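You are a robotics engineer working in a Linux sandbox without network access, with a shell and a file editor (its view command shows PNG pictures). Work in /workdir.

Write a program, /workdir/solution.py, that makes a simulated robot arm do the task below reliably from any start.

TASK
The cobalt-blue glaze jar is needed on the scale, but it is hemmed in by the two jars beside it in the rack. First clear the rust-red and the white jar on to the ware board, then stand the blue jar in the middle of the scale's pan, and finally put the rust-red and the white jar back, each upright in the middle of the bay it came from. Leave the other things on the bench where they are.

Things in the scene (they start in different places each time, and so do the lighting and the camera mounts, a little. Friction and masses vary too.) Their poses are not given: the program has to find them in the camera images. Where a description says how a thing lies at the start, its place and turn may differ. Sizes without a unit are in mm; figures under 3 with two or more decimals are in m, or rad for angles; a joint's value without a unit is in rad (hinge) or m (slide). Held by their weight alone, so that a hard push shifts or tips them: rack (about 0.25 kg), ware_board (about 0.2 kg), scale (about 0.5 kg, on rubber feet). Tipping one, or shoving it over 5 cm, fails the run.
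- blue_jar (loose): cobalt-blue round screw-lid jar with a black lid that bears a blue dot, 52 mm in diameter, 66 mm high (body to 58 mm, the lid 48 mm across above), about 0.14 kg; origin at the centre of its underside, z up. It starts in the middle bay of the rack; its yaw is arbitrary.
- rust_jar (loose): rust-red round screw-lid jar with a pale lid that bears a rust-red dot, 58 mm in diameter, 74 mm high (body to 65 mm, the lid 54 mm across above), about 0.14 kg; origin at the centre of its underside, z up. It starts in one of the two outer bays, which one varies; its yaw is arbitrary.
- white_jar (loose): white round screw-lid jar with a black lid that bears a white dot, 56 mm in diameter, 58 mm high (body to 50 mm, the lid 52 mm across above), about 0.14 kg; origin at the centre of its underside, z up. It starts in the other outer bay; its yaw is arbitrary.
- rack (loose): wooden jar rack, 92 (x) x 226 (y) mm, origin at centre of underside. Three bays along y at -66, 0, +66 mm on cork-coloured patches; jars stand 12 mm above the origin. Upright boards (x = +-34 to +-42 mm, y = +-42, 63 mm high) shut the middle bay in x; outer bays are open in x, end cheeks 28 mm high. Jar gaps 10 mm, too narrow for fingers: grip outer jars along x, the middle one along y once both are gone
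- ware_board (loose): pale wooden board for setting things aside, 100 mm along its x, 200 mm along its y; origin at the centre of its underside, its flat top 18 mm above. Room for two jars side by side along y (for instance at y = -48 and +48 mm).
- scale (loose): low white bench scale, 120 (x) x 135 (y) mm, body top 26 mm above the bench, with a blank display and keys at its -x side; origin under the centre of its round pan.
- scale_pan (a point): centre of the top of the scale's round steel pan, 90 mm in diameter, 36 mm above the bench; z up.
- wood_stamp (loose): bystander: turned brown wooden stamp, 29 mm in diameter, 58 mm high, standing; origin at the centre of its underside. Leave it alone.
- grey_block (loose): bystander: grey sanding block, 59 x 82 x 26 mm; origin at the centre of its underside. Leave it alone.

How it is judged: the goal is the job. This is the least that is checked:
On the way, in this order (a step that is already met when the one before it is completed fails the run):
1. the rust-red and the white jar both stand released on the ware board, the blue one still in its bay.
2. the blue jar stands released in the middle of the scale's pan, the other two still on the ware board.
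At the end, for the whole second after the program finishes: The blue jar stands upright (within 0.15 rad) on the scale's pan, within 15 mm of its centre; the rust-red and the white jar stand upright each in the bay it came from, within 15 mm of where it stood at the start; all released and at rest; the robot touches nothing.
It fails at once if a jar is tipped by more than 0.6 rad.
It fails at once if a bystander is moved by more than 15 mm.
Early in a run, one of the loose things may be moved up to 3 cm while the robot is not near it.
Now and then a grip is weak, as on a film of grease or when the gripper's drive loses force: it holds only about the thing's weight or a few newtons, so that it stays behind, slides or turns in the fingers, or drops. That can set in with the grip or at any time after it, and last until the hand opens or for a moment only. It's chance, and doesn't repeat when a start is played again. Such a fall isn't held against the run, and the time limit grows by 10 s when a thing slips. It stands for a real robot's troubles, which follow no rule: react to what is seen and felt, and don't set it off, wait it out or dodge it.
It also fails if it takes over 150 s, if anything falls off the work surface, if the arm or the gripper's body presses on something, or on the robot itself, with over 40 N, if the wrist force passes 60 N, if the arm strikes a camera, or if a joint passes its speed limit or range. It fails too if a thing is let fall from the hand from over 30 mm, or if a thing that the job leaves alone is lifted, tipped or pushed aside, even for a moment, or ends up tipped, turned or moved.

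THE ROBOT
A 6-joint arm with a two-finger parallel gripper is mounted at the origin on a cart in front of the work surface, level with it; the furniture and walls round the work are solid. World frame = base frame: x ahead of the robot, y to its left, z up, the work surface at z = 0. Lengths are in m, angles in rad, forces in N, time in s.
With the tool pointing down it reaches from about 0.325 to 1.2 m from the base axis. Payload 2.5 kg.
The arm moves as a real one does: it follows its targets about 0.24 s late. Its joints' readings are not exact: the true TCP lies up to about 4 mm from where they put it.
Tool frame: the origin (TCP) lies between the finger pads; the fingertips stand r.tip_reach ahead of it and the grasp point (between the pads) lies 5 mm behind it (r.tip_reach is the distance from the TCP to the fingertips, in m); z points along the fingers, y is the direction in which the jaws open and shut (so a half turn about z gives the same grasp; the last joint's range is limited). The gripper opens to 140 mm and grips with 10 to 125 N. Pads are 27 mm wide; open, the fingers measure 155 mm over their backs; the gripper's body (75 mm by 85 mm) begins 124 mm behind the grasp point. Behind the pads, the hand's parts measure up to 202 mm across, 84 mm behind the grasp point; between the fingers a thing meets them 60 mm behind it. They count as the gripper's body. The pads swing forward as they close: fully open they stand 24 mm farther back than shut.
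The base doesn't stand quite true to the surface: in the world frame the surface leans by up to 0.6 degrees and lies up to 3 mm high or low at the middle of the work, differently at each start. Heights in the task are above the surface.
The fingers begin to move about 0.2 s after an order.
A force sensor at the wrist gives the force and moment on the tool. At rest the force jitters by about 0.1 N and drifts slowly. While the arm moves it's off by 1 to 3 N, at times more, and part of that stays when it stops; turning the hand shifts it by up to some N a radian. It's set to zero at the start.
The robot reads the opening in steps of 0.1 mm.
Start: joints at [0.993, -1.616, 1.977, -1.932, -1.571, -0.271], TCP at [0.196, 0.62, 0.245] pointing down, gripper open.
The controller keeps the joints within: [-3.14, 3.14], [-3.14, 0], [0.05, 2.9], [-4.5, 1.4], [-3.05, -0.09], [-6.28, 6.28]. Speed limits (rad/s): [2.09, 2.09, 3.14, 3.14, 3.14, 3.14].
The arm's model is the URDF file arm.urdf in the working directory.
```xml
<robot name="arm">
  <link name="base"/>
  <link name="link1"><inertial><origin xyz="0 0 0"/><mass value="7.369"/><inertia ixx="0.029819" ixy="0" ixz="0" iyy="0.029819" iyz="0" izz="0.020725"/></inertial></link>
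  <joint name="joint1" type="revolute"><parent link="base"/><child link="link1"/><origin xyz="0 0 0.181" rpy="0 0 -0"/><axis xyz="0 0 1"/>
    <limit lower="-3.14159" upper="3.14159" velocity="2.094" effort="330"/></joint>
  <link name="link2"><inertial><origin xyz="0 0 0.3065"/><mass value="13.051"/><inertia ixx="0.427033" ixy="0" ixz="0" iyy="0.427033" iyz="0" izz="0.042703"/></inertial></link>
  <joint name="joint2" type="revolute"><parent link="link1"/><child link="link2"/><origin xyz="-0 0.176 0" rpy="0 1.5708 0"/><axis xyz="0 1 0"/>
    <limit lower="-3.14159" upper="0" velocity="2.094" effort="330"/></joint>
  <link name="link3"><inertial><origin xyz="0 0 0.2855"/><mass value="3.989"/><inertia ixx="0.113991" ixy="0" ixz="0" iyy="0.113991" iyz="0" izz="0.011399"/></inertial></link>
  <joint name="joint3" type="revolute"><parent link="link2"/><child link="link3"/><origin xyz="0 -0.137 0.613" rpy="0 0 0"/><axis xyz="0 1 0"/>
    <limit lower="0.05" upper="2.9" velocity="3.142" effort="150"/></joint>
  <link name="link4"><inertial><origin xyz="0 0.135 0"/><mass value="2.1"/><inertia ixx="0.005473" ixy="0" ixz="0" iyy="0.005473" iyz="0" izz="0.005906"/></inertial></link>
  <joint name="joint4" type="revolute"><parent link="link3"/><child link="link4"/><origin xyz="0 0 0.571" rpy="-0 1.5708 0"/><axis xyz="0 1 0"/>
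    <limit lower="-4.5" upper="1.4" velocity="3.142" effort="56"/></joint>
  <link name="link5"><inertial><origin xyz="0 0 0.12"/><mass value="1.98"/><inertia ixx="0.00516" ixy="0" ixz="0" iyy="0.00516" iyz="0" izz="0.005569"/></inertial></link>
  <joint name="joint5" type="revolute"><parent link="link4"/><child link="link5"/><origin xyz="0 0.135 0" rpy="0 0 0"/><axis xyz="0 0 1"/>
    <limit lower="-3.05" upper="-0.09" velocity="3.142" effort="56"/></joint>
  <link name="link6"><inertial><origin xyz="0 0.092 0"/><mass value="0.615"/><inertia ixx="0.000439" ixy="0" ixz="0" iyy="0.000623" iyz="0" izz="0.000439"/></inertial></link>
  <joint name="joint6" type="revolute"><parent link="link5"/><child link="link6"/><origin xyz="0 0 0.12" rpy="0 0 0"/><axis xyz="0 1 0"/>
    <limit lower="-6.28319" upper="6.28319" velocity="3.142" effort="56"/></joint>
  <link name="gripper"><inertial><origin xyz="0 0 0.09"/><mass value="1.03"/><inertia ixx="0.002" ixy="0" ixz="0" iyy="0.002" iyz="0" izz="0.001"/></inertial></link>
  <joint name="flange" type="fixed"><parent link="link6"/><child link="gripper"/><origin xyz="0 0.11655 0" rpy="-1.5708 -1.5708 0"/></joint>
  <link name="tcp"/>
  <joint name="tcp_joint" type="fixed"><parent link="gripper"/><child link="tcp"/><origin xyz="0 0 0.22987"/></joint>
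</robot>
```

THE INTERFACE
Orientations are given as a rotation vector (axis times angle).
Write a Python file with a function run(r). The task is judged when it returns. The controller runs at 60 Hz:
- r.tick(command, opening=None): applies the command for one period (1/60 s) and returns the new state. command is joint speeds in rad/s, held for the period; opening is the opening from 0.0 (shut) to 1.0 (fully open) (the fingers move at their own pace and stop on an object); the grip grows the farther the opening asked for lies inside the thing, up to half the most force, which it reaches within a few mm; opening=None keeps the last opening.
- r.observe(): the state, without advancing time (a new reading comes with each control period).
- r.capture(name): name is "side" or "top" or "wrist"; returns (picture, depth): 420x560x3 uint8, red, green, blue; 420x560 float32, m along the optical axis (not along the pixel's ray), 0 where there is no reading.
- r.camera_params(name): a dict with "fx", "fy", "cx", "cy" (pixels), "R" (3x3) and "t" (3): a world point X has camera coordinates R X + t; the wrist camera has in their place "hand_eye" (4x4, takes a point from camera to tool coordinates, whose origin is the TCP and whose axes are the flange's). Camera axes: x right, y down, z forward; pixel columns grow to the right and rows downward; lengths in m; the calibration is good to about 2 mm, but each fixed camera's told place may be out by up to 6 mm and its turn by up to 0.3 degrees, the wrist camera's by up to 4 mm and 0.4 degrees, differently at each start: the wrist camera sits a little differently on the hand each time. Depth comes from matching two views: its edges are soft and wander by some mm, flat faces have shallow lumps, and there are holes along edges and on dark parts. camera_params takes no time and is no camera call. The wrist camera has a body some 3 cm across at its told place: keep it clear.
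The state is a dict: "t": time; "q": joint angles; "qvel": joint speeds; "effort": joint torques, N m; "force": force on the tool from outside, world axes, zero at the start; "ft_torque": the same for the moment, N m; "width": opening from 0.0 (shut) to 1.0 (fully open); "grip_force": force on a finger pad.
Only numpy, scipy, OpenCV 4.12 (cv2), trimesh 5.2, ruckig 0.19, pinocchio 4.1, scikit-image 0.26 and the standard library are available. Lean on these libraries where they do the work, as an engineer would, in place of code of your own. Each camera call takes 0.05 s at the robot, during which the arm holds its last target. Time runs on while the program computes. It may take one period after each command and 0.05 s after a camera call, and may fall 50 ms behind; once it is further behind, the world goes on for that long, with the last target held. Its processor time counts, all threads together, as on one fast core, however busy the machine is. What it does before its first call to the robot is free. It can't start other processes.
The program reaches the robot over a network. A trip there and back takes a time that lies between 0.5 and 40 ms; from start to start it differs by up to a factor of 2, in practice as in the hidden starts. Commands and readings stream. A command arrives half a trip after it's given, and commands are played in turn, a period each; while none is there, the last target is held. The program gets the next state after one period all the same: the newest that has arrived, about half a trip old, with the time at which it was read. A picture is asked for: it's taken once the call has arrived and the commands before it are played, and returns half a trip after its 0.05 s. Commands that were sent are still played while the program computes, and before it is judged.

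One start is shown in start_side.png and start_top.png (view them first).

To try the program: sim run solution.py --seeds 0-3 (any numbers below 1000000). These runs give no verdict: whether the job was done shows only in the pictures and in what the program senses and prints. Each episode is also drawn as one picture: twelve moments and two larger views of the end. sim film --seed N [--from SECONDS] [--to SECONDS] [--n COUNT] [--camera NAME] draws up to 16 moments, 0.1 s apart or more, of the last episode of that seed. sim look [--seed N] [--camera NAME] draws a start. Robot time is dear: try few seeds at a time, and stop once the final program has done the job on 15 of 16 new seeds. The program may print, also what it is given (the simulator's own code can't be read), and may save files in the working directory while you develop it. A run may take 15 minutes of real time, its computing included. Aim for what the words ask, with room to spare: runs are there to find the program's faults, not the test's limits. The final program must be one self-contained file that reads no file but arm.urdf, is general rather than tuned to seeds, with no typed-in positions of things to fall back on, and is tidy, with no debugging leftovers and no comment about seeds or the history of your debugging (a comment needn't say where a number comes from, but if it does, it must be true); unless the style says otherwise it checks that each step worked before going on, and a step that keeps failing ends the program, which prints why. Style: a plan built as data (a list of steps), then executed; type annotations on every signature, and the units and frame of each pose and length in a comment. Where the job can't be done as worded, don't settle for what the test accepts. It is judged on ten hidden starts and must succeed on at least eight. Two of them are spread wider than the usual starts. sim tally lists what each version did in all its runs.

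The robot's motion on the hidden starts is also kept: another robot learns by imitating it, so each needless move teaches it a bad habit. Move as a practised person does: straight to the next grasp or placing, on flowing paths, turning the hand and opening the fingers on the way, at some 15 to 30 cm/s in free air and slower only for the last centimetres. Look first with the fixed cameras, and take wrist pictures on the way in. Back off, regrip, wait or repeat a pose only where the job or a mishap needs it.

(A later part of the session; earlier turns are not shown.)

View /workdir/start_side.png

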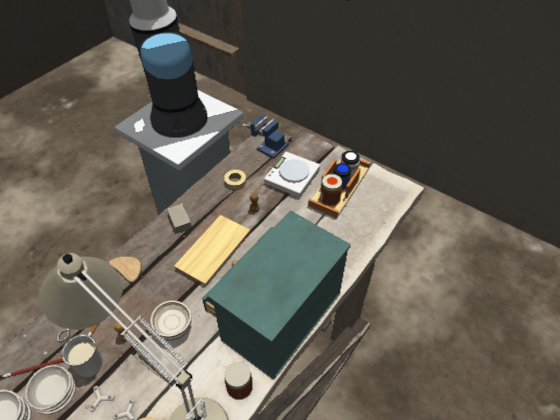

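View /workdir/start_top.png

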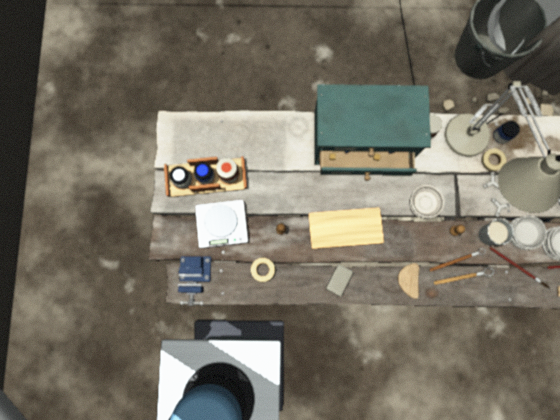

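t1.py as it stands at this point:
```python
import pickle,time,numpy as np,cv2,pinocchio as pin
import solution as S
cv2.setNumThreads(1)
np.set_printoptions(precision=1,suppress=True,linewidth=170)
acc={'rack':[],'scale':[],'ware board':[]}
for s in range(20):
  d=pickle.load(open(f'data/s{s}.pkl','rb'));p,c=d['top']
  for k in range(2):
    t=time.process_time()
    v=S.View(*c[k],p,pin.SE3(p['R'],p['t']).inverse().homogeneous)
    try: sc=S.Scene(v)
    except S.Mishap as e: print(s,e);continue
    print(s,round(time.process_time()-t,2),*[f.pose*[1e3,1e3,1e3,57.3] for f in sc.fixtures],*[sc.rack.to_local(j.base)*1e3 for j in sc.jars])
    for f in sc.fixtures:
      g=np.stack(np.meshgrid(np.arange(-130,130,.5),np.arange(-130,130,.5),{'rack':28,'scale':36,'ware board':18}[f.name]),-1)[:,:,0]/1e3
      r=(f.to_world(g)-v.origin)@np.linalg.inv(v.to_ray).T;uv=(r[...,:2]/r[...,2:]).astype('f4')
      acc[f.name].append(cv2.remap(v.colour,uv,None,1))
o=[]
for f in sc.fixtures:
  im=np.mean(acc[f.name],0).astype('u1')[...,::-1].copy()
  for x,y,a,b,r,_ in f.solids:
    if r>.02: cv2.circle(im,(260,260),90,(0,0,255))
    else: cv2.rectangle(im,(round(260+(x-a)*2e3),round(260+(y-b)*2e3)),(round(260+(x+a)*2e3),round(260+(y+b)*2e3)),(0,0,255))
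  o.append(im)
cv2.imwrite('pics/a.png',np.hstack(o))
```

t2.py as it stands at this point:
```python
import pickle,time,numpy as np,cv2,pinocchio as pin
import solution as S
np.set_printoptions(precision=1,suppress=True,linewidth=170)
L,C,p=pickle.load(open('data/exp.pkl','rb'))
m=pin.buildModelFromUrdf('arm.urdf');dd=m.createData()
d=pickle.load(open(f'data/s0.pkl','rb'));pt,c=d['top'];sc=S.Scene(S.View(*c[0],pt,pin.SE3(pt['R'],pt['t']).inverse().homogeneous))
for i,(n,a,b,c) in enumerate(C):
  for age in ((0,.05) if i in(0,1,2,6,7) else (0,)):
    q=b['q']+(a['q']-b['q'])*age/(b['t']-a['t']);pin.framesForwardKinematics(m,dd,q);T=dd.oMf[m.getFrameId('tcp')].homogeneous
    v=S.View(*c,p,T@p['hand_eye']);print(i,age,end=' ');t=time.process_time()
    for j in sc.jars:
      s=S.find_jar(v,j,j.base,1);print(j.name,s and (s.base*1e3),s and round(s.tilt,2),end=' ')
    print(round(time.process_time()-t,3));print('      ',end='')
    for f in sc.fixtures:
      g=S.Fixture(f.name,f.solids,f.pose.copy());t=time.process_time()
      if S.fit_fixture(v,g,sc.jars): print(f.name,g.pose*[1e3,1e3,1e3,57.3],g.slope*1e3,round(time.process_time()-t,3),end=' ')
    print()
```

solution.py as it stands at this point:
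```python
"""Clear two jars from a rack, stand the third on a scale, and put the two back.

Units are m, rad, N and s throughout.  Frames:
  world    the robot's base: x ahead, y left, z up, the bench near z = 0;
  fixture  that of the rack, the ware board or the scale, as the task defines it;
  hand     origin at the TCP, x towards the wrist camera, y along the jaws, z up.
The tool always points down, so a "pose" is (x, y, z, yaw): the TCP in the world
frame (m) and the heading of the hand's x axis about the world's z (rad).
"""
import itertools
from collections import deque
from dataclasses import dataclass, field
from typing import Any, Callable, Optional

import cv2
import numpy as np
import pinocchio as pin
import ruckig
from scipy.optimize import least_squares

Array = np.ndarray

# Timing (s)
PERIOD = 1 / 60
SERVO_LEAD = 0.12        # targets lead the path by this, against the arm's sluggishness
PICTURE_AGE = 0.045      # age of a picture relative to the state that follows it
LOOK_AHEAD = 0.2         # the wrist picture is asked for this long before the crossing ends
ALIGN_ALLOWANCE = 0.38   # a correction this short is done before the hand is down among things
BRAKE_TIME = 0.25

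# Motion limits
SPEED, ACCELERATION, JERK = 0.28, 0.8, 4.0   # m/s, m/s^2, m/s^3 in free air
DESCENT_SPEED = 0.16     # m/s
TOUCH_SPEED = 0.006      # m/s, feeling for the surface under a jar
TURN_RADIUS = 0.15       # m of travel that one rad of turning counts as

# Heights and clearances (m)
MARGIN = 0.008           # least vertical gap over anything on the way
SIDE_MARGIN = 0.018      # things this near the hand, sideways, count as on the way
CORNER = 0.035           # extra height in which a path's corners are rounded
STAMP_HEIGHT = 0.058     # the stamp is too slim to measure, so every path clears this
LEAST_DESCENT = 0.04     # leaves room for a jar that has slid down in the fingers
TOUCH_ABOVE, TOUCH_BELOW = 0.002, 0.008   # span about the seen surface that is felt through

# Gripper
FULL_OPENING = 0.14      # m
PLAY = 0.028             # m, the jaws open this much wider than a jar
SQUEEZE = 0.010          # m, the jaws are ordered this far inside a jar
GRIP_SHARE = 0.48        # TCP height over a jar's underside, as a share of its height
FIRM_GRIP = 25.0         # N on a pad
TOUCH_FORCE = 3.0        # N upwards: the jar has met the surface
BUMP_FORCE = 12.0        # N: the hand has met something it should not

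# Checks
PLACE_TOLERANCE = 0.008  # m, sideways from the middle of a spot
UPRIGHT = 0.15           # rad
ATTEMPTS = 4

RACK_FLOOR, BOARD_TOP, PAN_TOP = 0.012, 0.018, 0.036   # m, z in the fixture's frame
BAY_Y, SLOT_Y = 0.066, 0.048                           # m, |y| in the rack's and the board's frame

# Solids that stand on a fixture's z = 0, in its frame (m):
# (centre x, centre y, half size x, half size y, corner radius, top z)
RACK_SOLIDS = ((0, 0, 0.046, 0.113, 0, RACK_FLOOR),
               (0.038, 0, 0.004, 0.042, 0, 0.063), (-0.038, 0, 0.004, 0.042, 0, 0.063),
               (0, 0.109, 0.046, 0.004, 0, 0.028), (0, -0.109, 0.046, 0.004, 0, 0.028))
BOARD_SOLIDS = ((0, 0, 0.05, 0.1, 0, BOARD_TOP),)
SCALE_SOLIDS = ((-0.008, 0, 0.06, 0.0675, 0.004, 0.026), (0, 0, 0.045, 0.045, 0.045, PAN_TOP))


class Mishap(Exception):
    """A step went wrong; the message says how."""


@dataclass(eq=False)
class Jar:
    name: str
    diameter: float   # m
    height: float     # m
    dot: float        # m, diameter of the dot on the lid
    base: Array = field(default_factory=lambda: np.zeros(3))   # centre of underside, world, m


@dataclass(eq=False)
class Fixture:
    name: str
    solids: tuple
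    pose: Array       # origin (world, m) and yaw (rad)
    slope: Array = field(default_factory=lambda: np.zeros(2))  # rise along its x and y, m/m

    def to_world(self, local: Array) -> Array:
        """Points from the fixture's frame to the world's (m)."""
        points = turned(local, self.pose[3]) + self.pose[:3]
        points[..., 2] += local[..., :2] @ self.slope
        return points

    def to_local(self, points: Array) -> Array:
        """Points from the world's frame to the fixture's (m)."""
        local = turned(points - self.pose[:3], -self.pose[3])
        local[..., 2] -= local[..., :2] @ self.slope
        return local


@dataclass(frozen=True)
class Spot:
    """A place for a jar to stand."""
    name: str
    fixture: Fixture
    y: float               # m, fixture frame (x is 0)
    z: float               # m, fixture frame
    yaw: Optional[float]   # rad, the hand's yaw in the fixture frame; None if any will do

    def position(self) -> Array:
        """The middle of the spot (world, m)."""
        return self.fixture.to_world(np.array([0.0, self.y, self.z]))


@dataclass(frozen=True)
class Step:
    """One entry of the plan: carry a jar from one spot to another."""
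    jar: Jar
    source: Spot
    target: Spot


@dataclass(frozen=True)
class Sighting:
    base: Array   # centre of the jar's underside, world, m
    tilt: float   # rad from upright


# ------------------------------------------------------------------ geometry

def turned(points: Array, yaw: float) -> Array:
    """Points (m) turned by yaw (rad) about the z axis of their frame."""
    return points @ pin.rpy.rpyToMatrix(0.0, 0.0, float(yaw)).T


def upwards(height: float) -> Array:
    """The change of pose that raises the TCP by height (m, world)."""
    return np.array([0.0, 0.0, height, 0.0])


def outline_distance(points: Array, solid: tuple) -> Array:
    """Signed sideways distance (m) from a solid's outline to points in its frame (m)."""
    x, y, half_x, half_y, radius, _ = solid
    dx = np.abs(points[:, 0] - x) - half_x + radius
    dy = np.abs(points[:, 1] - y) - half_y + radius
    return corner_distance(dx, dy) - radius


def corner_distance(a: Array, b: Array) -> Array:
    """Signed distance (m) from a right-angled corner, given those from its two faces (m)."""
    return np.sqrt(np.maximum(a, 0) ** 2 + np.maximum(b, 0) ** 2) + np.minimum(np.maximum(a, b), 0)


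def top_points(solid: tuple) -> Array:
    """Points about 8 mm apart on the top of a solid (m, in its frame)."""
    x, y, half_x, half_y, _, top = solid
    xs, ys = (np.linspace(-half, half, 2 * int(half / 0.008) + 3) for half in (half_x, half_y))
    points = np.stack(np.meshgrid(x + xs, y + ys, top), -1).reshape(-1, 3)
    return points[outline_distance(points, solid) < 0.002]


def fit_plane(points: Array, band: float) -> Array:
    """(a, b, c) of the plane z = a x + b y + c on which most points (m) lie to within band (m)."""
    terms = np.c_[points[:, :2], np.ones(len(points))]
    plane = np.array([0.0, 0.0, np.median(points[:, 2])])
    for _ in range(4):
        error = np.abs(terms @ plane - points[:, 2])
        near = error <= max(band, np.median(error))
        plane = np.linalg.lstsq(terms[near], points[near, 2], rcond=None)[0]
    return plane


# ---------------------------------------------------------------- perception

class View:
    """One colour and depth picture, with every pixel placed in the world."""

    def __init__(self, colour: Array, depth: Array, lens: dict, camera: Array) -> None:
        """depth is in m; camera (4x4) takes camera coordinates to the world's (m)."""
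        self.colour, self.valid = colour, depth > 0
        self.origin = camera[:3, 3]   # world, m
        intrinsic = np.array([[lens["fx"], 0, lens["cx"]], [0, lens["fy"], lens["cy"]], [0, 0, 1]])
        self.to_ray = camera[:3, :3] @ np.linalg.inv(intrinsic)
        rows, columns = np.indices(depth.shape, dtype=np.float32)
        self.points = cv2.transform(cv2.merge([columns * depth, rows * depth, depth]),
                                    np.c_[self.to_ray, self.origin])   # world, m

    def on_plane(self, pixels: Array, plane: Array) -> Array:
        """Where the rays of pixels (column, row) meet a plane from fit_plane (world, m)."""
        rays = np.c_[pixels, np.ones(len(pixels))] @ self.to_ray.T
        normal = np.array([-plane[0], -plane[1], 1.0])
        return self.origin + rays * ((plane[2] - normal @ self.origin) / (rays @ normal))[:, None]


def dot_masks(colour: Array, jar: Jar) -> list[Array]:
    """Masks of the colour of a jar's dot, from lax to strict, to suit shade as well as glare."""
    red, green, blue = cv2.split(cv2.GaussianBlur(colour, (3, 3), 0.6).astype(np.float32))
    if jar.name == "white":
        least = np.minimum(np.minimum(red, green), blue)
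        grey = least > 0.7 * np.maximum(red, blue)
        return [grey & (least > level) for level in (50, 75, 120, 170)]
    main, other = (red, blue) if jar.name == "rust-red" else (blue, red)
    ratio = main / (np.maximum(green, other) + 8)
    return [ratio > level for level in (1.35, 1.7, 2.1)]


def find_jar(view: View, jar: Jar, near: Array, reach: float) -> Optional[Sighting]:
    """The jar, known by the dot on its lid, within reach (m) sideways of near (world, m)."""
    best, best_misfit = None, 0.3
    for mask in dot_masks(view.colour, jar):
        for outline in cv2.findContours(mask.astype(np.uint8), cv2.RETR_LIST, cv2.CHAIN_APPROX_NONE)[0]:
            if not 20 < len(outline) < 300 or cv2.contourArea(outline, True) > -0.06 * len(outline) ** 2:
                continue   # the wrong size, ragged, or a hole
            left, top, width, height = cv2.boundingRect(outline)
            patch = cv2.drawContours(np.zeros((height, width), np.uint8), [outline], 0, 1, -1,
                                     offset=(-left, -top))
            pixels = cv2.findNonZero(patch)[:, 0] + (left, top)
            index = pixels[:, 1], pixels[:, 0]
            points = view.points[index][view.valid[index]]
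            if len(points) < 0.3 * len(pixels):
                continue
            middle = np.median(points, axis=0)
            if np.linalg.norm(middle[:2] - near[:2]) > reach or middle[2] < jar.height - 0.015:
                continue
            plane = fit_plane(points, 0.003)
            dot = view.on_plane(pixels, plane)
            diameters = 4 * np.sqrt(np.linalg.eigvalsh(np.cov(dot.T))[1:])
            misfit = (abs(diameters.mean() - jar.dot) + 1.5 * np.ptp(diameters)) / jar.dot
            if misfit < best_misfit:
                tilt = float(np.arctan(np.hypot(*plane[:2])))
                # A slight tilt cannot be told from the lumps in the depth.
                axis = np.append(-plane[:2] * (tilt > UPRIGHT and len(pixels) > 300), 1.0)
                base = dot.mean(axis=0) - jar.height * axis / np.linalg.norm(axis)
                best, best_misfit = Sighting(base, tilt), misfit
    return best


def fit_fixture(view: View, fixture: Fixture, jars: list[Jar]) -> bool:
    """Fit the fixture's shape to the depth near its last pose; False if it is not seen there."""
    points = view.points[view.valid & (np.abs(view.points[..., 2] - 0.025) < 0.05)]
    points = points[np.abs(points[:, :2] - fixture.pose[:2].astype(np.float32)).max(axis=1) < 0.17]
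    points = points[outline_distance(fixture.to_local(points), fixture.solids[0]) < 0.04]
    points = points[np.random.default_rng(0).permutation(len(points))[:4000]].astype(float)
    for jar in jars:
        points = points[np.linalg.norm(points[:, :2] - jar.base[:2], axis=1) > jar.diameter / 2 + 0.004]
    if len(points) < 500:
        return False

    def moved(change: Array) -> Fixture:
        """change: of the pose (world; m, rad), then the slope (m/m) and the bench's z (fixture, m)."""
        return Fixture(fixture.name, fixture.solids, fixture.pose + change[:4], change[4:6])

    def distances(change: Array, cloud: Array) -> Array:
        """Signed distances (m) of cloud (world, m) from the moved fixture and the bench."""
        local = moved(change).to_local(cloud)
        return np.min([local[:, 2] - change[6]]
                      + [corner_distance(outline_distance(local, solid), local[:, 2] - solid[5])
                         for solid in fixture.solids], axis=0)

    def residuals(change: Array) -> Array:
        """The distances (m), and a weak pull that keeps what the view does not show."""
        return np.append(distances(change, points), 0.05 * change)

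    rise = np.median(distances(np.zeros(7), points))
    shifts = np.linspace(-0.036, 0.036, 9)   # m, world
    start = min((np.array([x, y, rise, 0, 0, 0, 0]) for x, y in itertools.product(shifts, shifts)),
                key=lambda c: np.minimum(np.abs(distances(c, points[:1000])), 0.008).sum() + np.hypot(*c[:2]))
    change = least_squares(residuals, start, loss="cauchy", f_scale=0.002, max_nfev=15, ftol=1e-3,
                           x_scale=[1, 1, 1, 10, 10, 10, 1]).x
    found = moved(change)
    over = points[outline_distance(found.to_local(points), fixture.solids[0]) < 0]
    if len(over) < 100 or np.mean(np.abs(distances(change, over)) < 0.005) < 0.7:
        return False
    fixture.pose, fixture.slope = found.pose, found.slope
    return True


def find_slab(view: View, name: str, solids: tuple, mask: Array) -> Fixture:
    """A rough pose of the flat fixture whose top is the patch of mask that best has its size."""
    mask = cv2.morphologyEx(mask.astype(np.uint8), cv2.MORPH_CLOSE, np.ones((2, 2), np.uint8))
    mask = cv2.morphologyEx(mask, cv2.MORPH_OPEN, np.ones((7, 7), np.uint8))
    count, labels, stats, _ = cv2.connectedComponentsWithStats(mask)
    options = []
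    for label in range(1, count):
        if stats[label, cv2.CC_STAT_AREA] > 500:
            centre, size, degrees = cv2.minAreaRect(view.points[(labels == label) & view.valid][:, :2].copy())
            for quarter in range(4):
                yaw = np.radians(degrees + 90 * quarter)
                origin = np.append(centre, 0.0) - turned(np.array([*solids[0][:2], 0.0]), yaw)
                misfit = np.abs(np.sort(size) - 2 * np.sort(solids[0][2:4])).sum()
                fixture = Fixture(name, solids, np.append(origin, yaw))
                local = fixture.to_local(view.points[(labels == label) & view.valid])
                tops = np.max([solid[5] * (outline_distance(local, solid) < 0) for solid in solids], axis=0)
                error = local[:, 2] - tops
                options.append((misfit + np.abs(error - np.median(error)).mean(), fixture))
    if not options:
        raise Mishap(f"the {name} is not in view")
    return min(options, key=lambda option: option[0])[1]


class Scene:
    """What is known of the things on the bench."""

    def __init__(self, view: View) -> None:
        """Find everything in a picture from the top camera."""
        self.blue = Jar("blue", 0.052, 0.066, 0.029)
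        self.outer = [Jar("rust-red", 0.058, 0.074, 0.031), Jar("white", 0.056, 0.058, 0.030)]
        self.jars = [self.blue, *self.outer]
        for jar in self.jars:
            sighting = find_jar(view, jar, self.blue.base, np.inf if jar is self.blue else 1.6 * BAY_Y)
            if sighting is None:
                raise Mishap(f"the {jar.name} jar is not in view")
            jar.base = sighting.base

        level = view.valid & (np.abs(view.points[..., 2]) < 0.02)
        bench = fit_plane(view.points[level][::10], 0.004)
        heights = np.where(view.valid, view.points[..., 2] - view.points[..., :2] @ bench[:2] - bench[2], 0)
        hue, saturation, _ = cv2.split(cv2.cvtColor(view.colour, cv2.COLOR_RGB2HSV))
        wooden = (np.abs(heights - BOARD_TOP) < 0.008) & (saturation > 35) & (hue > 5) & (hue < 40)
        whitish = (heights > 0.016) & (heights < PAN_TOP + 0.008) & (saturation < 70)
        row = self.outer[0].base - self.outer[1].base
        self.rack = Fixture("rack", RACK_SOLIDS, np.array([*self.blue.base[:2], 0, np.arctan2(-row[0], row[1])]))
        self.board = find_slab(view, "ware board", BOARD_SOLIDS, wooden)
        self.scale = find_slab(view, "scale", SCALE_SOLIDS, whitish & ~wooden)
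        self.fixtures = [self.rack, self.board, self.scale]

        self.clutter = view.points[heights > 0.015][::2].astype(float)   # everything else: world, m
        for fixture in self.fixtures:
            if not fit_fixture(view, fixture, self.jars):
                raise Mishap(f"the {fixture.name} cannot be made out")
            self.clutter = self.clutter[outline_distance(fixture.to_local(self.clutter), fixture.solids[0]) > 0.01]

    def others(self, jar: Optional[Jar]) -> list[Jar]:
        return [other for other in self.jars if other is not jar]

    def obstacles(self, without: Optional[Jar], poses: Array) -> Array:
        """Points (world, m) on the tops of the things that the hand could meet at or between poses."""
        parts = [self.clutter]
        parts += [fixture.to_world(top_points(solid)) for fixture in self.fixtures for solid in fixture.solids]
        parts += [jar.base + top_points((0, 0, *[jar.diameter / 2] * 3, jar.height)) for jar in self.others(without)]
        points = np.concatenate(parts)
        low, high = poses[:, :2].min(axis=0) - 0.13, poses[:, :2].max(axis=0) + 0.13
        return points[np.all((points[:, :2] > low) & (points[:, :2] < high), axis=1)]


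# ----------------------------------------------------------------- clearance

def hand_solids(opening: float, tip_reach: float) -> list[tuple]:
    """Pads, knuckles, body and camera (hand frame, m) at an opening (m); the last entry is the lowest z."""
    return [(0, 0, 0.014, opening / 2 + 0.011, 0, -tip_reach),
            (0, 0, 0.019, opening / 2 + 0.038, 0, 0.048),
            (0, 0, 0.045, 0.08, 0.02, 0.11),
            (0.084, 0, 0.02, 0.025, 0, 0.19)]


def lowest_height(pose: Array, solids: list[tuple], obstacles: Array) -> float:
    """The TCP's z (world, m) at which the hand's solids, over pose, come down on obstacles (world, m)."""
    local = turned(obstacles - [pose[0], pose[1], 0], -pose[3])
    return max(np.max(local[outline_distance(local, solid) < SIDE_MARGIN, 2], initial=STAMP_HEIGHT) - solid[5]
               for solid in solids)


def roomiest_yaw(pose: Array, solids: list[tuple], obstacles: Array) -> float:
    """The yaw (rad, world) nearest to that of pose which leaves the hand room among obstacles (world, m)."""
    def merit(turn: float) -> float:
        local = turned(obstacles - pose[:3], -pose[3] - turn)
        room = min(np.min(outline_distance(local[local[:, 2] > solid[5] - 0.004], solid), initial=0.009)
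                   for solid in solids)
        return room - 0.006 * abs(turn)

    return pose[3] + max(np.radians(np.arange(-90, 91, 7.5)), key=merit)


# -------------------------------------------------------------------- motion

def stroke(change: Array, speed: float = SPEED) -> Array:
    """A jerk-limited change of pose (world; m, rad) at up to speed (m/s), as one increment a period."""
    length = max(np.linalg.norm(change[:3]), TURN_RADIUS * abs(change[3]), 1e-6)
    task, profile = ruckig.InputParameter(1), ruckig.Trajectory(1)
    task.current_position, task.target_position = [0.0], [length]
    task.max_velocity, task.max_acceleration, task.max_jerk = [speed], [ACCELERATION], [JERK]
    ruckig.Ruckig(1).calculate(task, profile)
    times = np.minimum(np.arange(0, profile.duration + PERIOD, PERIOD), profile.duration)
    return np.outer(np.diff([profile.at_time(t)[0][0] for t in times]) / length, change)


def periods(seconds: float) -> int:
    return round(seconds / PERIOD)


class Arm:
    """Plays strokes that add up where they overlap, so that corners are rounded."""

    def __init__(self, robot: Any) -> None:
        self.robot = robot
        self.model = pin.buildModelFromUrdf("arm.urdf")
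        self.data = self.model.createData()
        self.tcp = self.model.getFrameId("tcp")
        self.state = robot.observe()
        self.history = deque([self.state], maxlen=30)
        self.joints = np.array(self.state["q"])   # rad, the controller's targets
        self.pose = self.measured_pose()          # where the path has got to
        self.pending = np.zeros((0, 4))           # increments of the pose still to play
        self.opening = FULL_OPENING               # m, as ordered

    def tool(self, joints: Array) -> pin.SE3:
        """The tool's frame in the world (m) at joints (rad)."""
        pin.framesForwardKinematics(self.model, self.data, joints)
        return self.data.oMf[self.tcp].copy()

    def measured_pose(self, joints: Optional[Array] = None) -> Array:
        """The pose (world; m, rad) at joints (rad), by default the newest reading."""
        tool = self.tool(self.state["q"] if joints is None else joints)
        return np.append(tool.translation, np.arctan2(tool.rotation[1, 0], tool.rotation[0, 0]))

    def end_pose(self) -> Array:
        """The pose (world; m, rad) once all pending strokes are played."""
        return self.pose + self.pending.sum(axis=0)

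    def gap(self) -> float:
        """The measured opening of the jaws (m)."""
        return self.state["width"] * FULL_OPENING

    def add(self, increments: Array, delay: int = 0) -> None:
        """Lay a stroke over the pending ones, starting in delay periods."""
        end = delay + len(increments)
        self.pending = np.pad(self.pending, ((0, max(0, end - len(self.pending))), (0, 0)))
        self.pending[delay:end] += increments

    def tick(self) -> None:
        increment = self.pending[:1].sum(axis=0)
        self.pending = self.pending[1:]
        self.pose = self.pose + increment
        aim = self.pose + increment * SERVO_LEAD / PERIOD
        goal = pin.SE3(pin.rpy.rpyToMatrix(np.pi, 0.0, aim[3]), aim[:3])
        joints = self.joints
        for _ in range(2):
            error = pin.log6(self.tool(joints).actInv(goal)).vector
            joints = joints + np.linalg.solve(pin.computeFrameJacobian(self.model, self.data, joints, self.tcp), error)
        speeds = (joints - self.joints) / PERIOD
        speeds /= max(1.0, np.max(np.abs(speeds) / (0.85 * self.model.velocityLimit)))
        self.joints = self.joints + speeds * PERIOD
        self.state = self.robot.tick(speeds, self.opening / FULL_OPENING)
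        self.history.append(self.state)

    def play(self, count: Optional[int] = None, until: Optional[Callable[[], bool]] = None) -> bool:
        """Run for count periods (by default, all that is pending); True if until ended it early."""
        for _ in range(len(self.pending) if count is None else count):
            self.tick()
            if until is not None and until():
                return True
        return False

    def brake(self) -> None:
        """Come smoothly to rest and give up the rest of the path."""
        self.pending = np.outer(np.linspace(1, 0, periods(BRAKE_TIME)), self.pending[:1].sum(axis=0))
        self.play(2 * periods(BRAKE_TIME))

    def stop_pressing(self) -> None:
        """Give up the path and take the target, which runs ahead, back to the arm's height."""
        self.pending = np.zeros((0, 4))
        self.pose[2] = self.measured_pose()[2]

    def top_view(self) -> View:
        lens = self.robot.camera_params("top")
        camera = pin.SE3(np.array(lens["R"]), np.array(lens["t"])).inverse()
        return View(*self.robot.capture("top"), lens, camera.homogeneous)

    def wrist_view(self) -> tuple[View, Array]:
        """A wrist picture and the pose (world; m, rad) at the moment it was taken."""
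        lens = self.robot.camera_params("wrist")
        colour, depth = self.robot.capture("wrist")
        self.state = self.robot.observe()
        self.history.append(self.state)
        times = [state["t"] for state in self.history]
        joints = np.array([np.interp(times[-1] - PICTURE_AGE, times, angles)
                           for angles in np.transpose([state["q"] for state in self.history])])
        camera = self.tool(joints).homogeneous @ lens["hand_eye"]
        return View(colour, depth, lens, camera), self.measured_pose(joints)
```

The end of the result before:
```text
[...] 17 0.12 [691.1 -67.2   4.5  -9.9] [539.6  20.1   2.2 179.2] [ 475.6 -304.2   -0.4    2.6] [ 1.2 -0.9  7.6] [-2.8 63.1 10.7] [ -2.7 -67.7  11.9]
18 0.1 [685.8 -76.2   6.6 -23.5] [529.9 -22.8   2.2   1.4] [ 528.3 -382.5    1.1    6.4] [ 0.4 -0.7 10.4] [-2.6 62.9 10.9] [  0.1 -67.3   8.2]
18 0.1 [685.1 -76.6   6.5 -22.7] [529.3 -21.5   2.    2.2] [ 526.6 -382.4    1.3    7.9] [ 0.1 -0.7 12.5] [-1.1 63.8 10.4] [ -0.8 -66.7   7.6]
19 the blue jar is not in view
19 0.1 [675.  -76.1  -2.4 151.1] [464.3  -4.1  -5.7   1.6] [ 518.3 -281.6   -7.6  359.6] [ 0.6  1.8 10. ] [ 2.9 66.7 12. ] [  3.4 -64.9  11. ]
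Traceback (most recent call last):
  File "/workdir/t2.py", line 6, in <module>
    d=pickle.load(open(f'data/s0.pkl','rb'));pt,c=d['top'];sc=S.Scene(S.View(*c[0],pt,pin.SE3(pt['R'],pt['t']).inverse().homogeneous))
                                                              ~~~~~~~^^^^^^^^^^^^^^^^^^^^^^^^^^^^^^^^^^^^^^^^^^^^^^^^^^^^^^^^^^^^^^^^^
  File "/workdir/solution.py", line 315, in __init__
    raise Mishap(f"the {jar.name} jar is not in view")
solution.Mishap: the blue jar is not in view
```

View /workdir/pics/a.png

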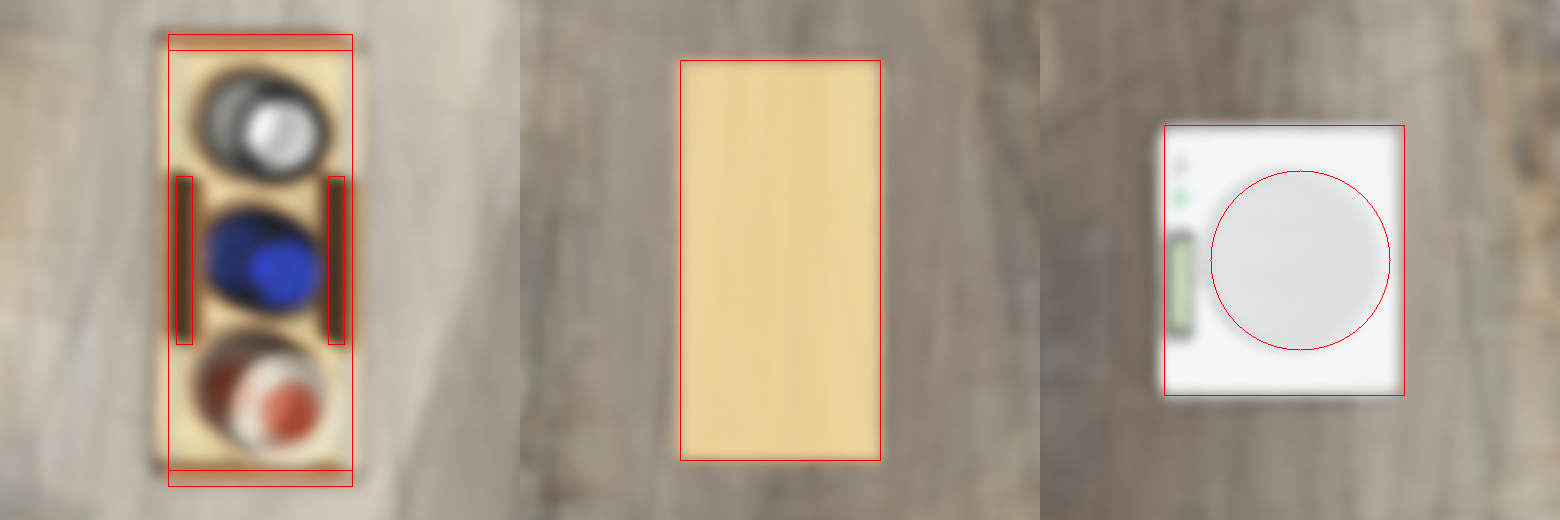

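```bash
cd /workdir; python3 - <<'E'
s=open('solution.py').read()
s=s.replace('''    ratio = main / (np.maximum(green, other) + 8)
    return [ratio > level for level in (1.35, 1.7, 2.1)]
''','''    rest = np.maximum(green, other)
    return [(main > ratio * rest) & (main - rest > lead) for ratio, lead in ((1.6, 25), (2.0, 42), (1.5, 70), (1.5, 110))]
''')
s=s.replace('''            plane = fit_plane(points, 0.003)
''','''            # A dot seen from afar is too small to show a tilt.
            plane = fit_plane(points, 0.003) if len(pixels) > 300 else np.array([0, 0, middle[2]])
''').replace("(tilt > UPRIGHT and len(pixels) > 300)","(tilt > UPRIGHT)")
open('solution.py','w').write(s)
E
export OMP_NUM_THREADS=1; python3 t1.py; python3 t2.py
sed 's/^                best, best_misfit = Sighting.*/&; print(jar.name,diameters*1e3,misfit)/' solution.py > /tmp/solution.py; cp t1.py t2.py /tmp; (python3 /tmp/t2.py|grep -oE "(blue|white|rust-red) \[ ?[0-9.]+ +[0-9.]+ ?\] .{5}" | sort | awk 'NR%3==0';echo; python3 /tmp/t1.py | grep -E "^(blue|white|rust)" | head -30)
```

```text
0 0.13 [639.   -3.4   6.2  -8.8] [ 491.9 -266.9    1.6    3.6] [480.4   8.3   2.5 348.6] [-3.1  2.5  8.9] [-2.3 66.1 10.4] [ -3.8 -65.2  10.6]
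0 0.11 [640.2  -2.6   6.4  -8.4] [ 493.1 -268.2    1.8    4.4] [479.    7.6   3.4 349.1] [-4.1  1.7  8.7] [-2.7 65.3  9.1] [ -5.5 -66.2  11. ]
1 0.13 [ 654.6  -59.7    3.6 -167.9] [ 495.4 -324.1   -1.1  179.7] [481.    3.9   0.5   1.6] [-0.   1.5  5.9] [ 1.  67.4  8.3] [  3.3 -64.    6.7]
1 0.13 [ 653.   -60.1    2.8 -167.7] [ 494.9 -323.    -1.5  178.8] [483.    4.7  -0.1   2.7] [-2.1  1.4  5.2] [-0.2 67.3 10.2] [  1.  -64.2   6. ]
2 0.11 [696.9 -83.4   6.6 -18.8] [ 384.3 -371.8    4.3  171.6] [550.9  70.2   6.4 349.9] [ 1.2 -1.6  9.6] [ 0.8 63.6  8.5] [  0.9 -68.1  11.4]
2 0.1 [696.8 -84.1   8.7 -17.7] [ 383.4 -373.8    3.2  173.3] [550.4  70.3   7.6 349.6] [ 1. -1.  8.] [ 1.3 63.9  8.1] [ -0.5 -67.4   9.3]
3 0.11 [ 695.9  -37.2   10.  -171.7] [ 440.2 -359.8    6.4  173.8] [545.6 -46.1   8.    4.1] [ 2.9  1.4 14.5] [-3.6 67.5 10.3] [  0.  -64.6   7.9]
3 0.11 [ 696.3  -38.8   10.1 -172.4] [ 441.3 -361.7    7.6  174. ] [545.1 -46.3   7.    2.6] [ 3.1 -0.2 14.2] [-4.8 65.7  8.4] [  0.7 -66.7   6.6]
4 0.11 [590.    9.7   1.   -4. ] [ 510.5 -351.3    1.7  173.1] [460.9  74.9   1.    0.8] [ 0.   1.3 12.9] [ 2.1 63.8  8.6] [  2.8 -67.1  10.9]
4 0.1 [590.    8.7   1.6  -3.8] [ 510.7 -350.8    1.8  172.5] [460.2  73.1   1.7 359.7] [-0.1  2.2 13. ] [ 1.9 64.5  9.7] [  2.7 -66.1   9.7]
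5 0.11 [ 591.9 -109.1    0.7  164. ] [502.9  95.7   1.7 171.2] [ 378.6 -284.8   -2.   354.5] [ 1.3  1.2 13. ] [ 4.2 66.  12.1] [  2.9 -65.4   8.9]
5 0.12 [ 590.6 -108.1    3.6  163.3] [502.4  94.8   1.6 172.8] [ 377.2 -287.3   -1.8  354.3] [-0.7  1.5  8.2] [ 2.  66.8 10.2] [  2.2 -64.7   6. ]
6 0.11 [708.3 -50.3   6.3   4. ] [508.7  86.    3.1 177.3] [ 409.1 -270.4    2.7    5.3] [-0.   0.6  8.4] [-3.8 64.8 10.6] [ -2.3 -68.    5.7]
6 0.1 [707.8 -50.4   4.6   3.8] [509.3  86.5   2.4 178.8] [ 409.9 -268.8    3.2    7.7] [ 0.6  0.4 10.1] [-3.2 65.2 11.1] [ -1.7 -67.9   7.4]
7 0.13 [678.2 -64.3   3.8 -13.3] [ 507.1 -292.2   -3.3    6.5] [536.3  35.4   1.1 354.3] [-3.2 -0.6  8.8] [-0.8 64.6  8.1] [ -4.3 -68.2  10.4]
7 0.13 [678.8 -63.9   1.7 -12. ] [ 506.9 -290.6   -3.4    4.7] [534.5  34.    0.6 354.6] [-4.  -1.1 11.9] [ 0.1 64.5 10. ] [ -6.1 -68.5  11.7]
8 0.11 [678.1 -46.6   7.    4.4] [459.3  51.6   6.1 177.9] [ 357.8 -288.3    6.   357. ] [0.1 1.3 5.1] [ 2.2 66.7  5.5] [ -0.3 -65.4   7. ]
8 0.1 [678.7 -45.7   5.1   4.1] [458.   53.5   5.  177.3] [ 356.6 -288.     6.   356. ] [-0.7  0.4  7.6] [ 0.6 65.5  8.7] [ -0.7 -66.6   9.5]
9 0.11 [688.4 -30.4   6.5   7.4] [496.7 105.2   4.1   6.6] [ 460.7 -315.2    7.5  349.5] [-1.7  0.  10.2] [-1.7 64.8 11.2] [  1.  -65.4   7. ]
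9 0.12 [689.  -28.8   7.2   7.1] [497.1 105.3   4.1   7.1] [ 460.6 -314.1    7.1  349.9] [-2.3 -1.4  9.8] [-3.1 62.9 12.5] [ -0.6 -67.    9.6]
10 0.11 [687.7 -54.    2.4  -6.8] [ 500.9 -317.5   -1.3    6.3] [497.3  16.6   4.7 353.9] [1.7 0.  6. ] [ 1.5 63.6  9.4] [  2.6 -68.1  12.9]
10 0.11 [688.2 -54.1   2.8  -6.2] [ 501.3 -316.2   -1.5    4.8] [497.6  16.8   4.1 355.1] [ 1.2 -0.1  6.1] [ 0.5 62.9 13. ] [  1.8 -68.2  11.5]
11 0.11 [615.3  51.2  -3.4 -12.5] [476.8  76.   -7.3 173.5] [ 446.7 -297.1   -6.2   -1.1] [-1.9 -2.5  9.3] [-3.  66.2 10.3] [ -2.3 -66.    6. ]
11 0.11 [615.1  51.7  -4.  -12.2] [477.5  73.2  -6.  173. ] [ 445.4 -297.1   -5.9   -1. ] [-1.8 -2.9  9.9] [-2.5 65.4 11.7] [ -2.6 -66.6   7.5]
12 0.12 [586.1 -64.3   2.7 -11.8] [ 440.7 -380.8    1.2  173.9] [463.   55.1   0.2 360.9] [-2.9  0.4 13.4] [ 1.9 67.8  8.3] [  0.6 -63.6  13.4]
12 0.11 [585.7 -63.5   3.6 -11.9] [ 441.9 -381.4    0.8  172.5] [461.7  55.    0.2   0.2] [-2.6 -0.5 12.8] [ 2.3 67.1  6.9] [  1.3 -64.4  12.2]
13 0.11 [646.6  -4.1   0.1 -12.3] [ 489.4 -282.5   -1.6  171.8] [484.6   9.   -1.9   6.6] [ 0.2 -0.4 10.6] [-3.1 67.1  8.6] [  3.1 -65.4   8.6]
13 0.11 [646.6  -4.4  -1.  -12.5] [ 489.2 -281.2   -1.5  170.3] [485.6   7.7  -1.    7.7] [ 0.1  0.  11.8] [-3.1 67.5  9.3] [  3.1 -65.4  10. ]
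14 0.11 [ 673.6  -58.7    5.7 -176.8] [458.1  87.5   1.8   3.3] [ 520.1 -373.7    4.7  353.1] [ 3. -0.  9.] [ 2.6 64.7 11.7] [  1.4 -67.6  11.3]
14 0.11 [ 673.6  -58.1    4.1 -177.8] [457.3  87.7   1.3   4. ] [ 519.  -373.5    5.1  351.8] [2.2 0.4 7.9] [ 1.2 65.7 12.2] [  1.9 -67.2  11.5]
15 0.12 [642.6 -16.    5.   -7.4] [478.7   1.6   0.8 178.4] [ 404.  -291.9   -0.3    6.8] [-0.3 -6.4  9.8] [-2.9 62.5  9.1] [ -0.4 -69.1  10. ]
15 0.12 [642.  -16.4   5.   -7.2] [479.1   1.4   0.9 176.8] [ 403.3 -293.3   -0.4    4.9] [ 0.4 -5.9  9.2] [-2.2 62.9  9.2] [ -0.2 -68.8  10.5]
16 0.1 [645.3  10.8   7.6   5.9] [ 480.  -318.2    8.1    4.8] [510.9  58.4   4.9   5. ] [2.1 1.7 8.6] [-3.1 65.2 11.4] [ -0.4 -65.8   9.6]
16 0.1 [646.   11.4   7.7   6.9] [ 478.9 -319.7    7.3    5.7] [511.2  57.4   5.6   3.9] [1.1 1.1 9.3] [-2.5 64.8 10.5] [ -1.7 -66.3   7.5]
17 0.12 [691.6 -67.5   5.5  -9.9] [540.2  17.8   1.3   0.9] [ 476.8 -305.5    0.1    0.7] [ 0.6 -1.4  7. ] [-3.3 63.2  9.8] [ -3.1 -67.5   9.7]
17 0.12 [691.3 -66.9   4.7  -9.9] [539.6  20.1   2.2 179.2] [ 475.6 -304.2   -0.4    2.6] [ 1.1 -1.4  7.2] [-3.2 62.6 10.9] [ -2.7 -68.1  11.4]
18 0.11 [685.9 -76.2   6.6 -23.5] [529.9 -22.8   2.2   1.4] [ 528.3 -382.5    1.1    6.4] [ 0.8 -0.9 10. ] [-3.  63.3 10.6] [ -0.  -67.3   8.3]
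18 0.11 [685.  -76.5   6.6 -22.7] [529.3 -21.5   2.    2.2] [ 526.6 -382.4    1.3    7.9] [ 0.1 -1.1 13.7] [-1.4 63.7 10.7] [ -0.3 -66.7   8.5]
19 0.11 [677.1 -75.4  -0.  150.7] [464.5  -2.4  -6.4   1.8] [ 518.1 -280.6   -7.8  358.1] [1.7 3.4 7.4] [ 3.3 68.2  7.2] [  5.7 -63.   10.1]
19 0.1 [675.1 -76.3  -2.3 151.1] [464.3  -4.1  -5.7   1.6] [ 518.3 -281.6   -7.6  359.6] [ 0.5  1.8 10. ] [ 2.9 66.8 11.6] [  3.8 -65.1  11.2]
0 0 blue [645.2  -9.8  16.5] 0.02 rust-red None None white [636.9 -74.8  16.1] 0.02 0.02
      scale [485.4  -6.2   4.9 349.6] [-4.  2.] 0.025 
0 0.05 blue [634.5   2.5  18.6] 0.02 rust-red None None white [626.  -62.4  18.3] 0.02 0.021
      rack [648.6  -0.1   6.2  -5.1] [-1.4  3.5] 0.043 scale [474.5   6.7   7.  349.3] [-4.   1.5] 0.022 
1 0 blue None None rust-red None None white None None 0.019
      rack [642.   -8.4   5.   -7.4] [-2.2  4.7] 0.043 scale [481.2  -2.5   5.8 349.2] [-3.4  4.2] 0.02 
1 0.05 blue None None rust-red None None white None None 0.019
      rack [635.3  -0.4   6.6  -7.5] [-2.   4.6] 0.044 scale [474.6   6.1   7.2 349. ] [-2.7  4.4] 0.022 
2 0 blue [637.6  -2.7  18.5] 0.02 rust-red [647.5  60.   18.7] 0.01 white [628.2 -70.2  18.1] 0.01 0.024
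      rack [637.9  -4.7   6.   -7.2] [-2.4  4.4] 0.051 scale [477.7   1.3   7.  349.8] [-2.9  2.9] 0.024 
2 0.05 blue [634.4   1.3  19.2] 0.02 rust-red [644.3  63.9  19.4] 0.01 white [624.9 -66.3  18.8] 0.01 0.023
      rack [634.8  -0.6   6.8  -7.3] [-2.3  4.3] 0.039 scale [474.1   5.6   7.7 350.1] [-3.2  2.6] 0.029 
3 0 blue [634.4   0.8  19.2] 0.01 rust-red [644.2  63.6  19.5] 0.02 white [624.2 -67.5  18.7] 0.02 0.025
      rack [634.8  -0.6   6.7  -7.3] [-2.5  4.6] 0.04 ware board [ 502.  -255.3    6.1    4.9] [-0.5  3.4] 0.017 scale [473.7   5.5   7.6 348.9] [-2.2  2.7] 0.026 
4 0 blue [634.7   1.1  19. ] 0.01 rust-red [644.6  63.8  19.2] 0.01 white None None 0.022
      rack [635.3  -0.9   6.6  -7.5] [-2.6  2.8] 0.046 scale [474.9   5.    7.3 349.5] [-1.   2.7] 0.027 
5 0 blue [634.7   1.   19. ] 0.02 rust-red [649.5  63.4  19.2] 0.01 white None None 0.02
      rack [635.   -1.2   6.6  -7.1] [-2.6  3.8] 0.038 scale [474.3   5.2   7.3 349.1] [-1.7  2.4] 0.025 
6 0 blue None None rust-red [ 526.1 -194.9  118.7] 0.01 white [617.1 -76.7  18.1] 0.01 0.024
      rack [627.3 -11.7   6.1  -7.2] [-2.3  4.3] 0.039 ware board [ 493.6 -266.2    5.3    4.4] [-1.3  3. ] 0.022 scale [466.4  -4.4   6.8 350. ] [-3.8  4.2] 0.028 
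6 0.05 blue None None rust-red [ 531.6 -183.9  118.7] 0.01 white [622.6 -65.7  18.1] 0.01 0.024
      rack [632.7  -0.8   5.9  -7.4] [-2.9  3.9] 0.041 ware board [ 499.8 -255.3    5.3    4.1] [-1.9  3. ] 0.021 scale [471.8   6.6   6.8 350.1] [-3.7  3.9] 0.027 
7 0 blue None None rust-red [ 499.9 -247.   118.6] 0.01 white None None 0.016
      rack [630.   -5.5   5.9  -7.5] [-2.8  4.7] 0.038 ware board [ 497.6 -260.     5.1    5. ] [-2.5  2.4] 0.024 scale [469.9   1.3   6.6 349.6] [-2.9  5.7] 0.027 
7 0.05 blue None None rust-red [ 502.4 -242.   118.6] 0.01 white None None 0.016
      rack [632.1  -0.5   5.7  -6.9] [-3.3  3.8] 0.044 ware board [ 500.4 -255.     5.2    5.1] [-2.3  2.7] 0.023 scale [472.4   6.3   6.5 349.7] [-2.4  4.5] 0.03 
8 0 blue None None rust-red [ 490.6 -265.6  118.6] 0.01 white None None 0.015
      rack [633.4  -0.9   5.8  -8. ] [-3.8  4.5] 0.045 ware board [ 499.1 -254.5    5.     4.6] [-2.5  2.5] 0.022 scale [471.6   6.4  30.1 349.5] [-2.4 -0.9] 0.025 
9 0 blue None None rust-red [ 492.9 -268.    23.3] 0.01 white None None 0.02
      ware board [ 500.1 -254.7    4.8    4.7] [-2.3  2.9] 0.028 
blue [29.2 32.6] 0.238
blue [29.7 30.5] 0.078
blue [30.1 30.2] 0.049
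blue [30.1 33.3] 0.258
blue [31.1 31.8] 0.116
blue [33.2 33.8] 0.183
rust-red [26.1 27.3] 0.194
rust-red [29.  29.3] 0.071
rust-red [29.3 29.5] 0.058
rust-red [29.3 29.5] 0.061
rust-red [29.4 29.5] 0.057
white [28.7 29.3] 0.060
white [30.3 30.4] 0.015
white [31.  31.2] 0.047
white [32.  32.2] 0.078
white [32.4 33.4] 0.146
white [33.  33.3] 0.118
white [34.4 36.1] 0.263

blue [36.1 36.9] 0.2982055891881341
blue [33.2 33.8] 0.18360962041096043
blue [29.7 30.5] 0.07818150755649374
rust-red [25.7 27. ] 0.21631213352110298
rust-red [26.1 27.3] 0.1949338031090958
white [34.4 36.1] 0.2631885443196716
white [32.5 33.7] 0.16239094863472966
blue [36.2 36.5] 0.2692953682574038
blue [33.3 34.1] 0.20517283032294545
blue [29.2 31. ] 0.1306243692273009
rust-red [25.3 27.1] 0.2435114301397453
rust-red [26.1 27.3] 0.19428210368228138
white [33.8 36.1] 0.2778126864021389
white [32.5 33.7] 0.1619726924679193
blue [33.  33.3] 0.15710561672108864
blue [28.2 29.2] 0.0632860892071322
rust-red [26.3 26.5] 0.1591143480240773
white [33.7 35.3] 0.23000647243215042
white [30.5 31.5] 0.08554491569330852
blue [33.  33.3] 0.1580878244355848
blue [28.2 29.3] 0.06215968292803563
rust-red [26.3 26.5] 0.15983791331157834
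white [33.7 34.8] 0.19591424890957598
white [30.5 31.6] 0.08687784096517853
blue [33.5 34.1] 0.19485682872855856
blue [30.2 31. ] 0.10009254725289603
rust-red [25.  25.7] 0.2151480330093746
white [35.6 36. ] 0.21308928864445809
white [31.8 32.6] 0.11213133399796255
blue [33.  34.2] 0.22075118893726584
```

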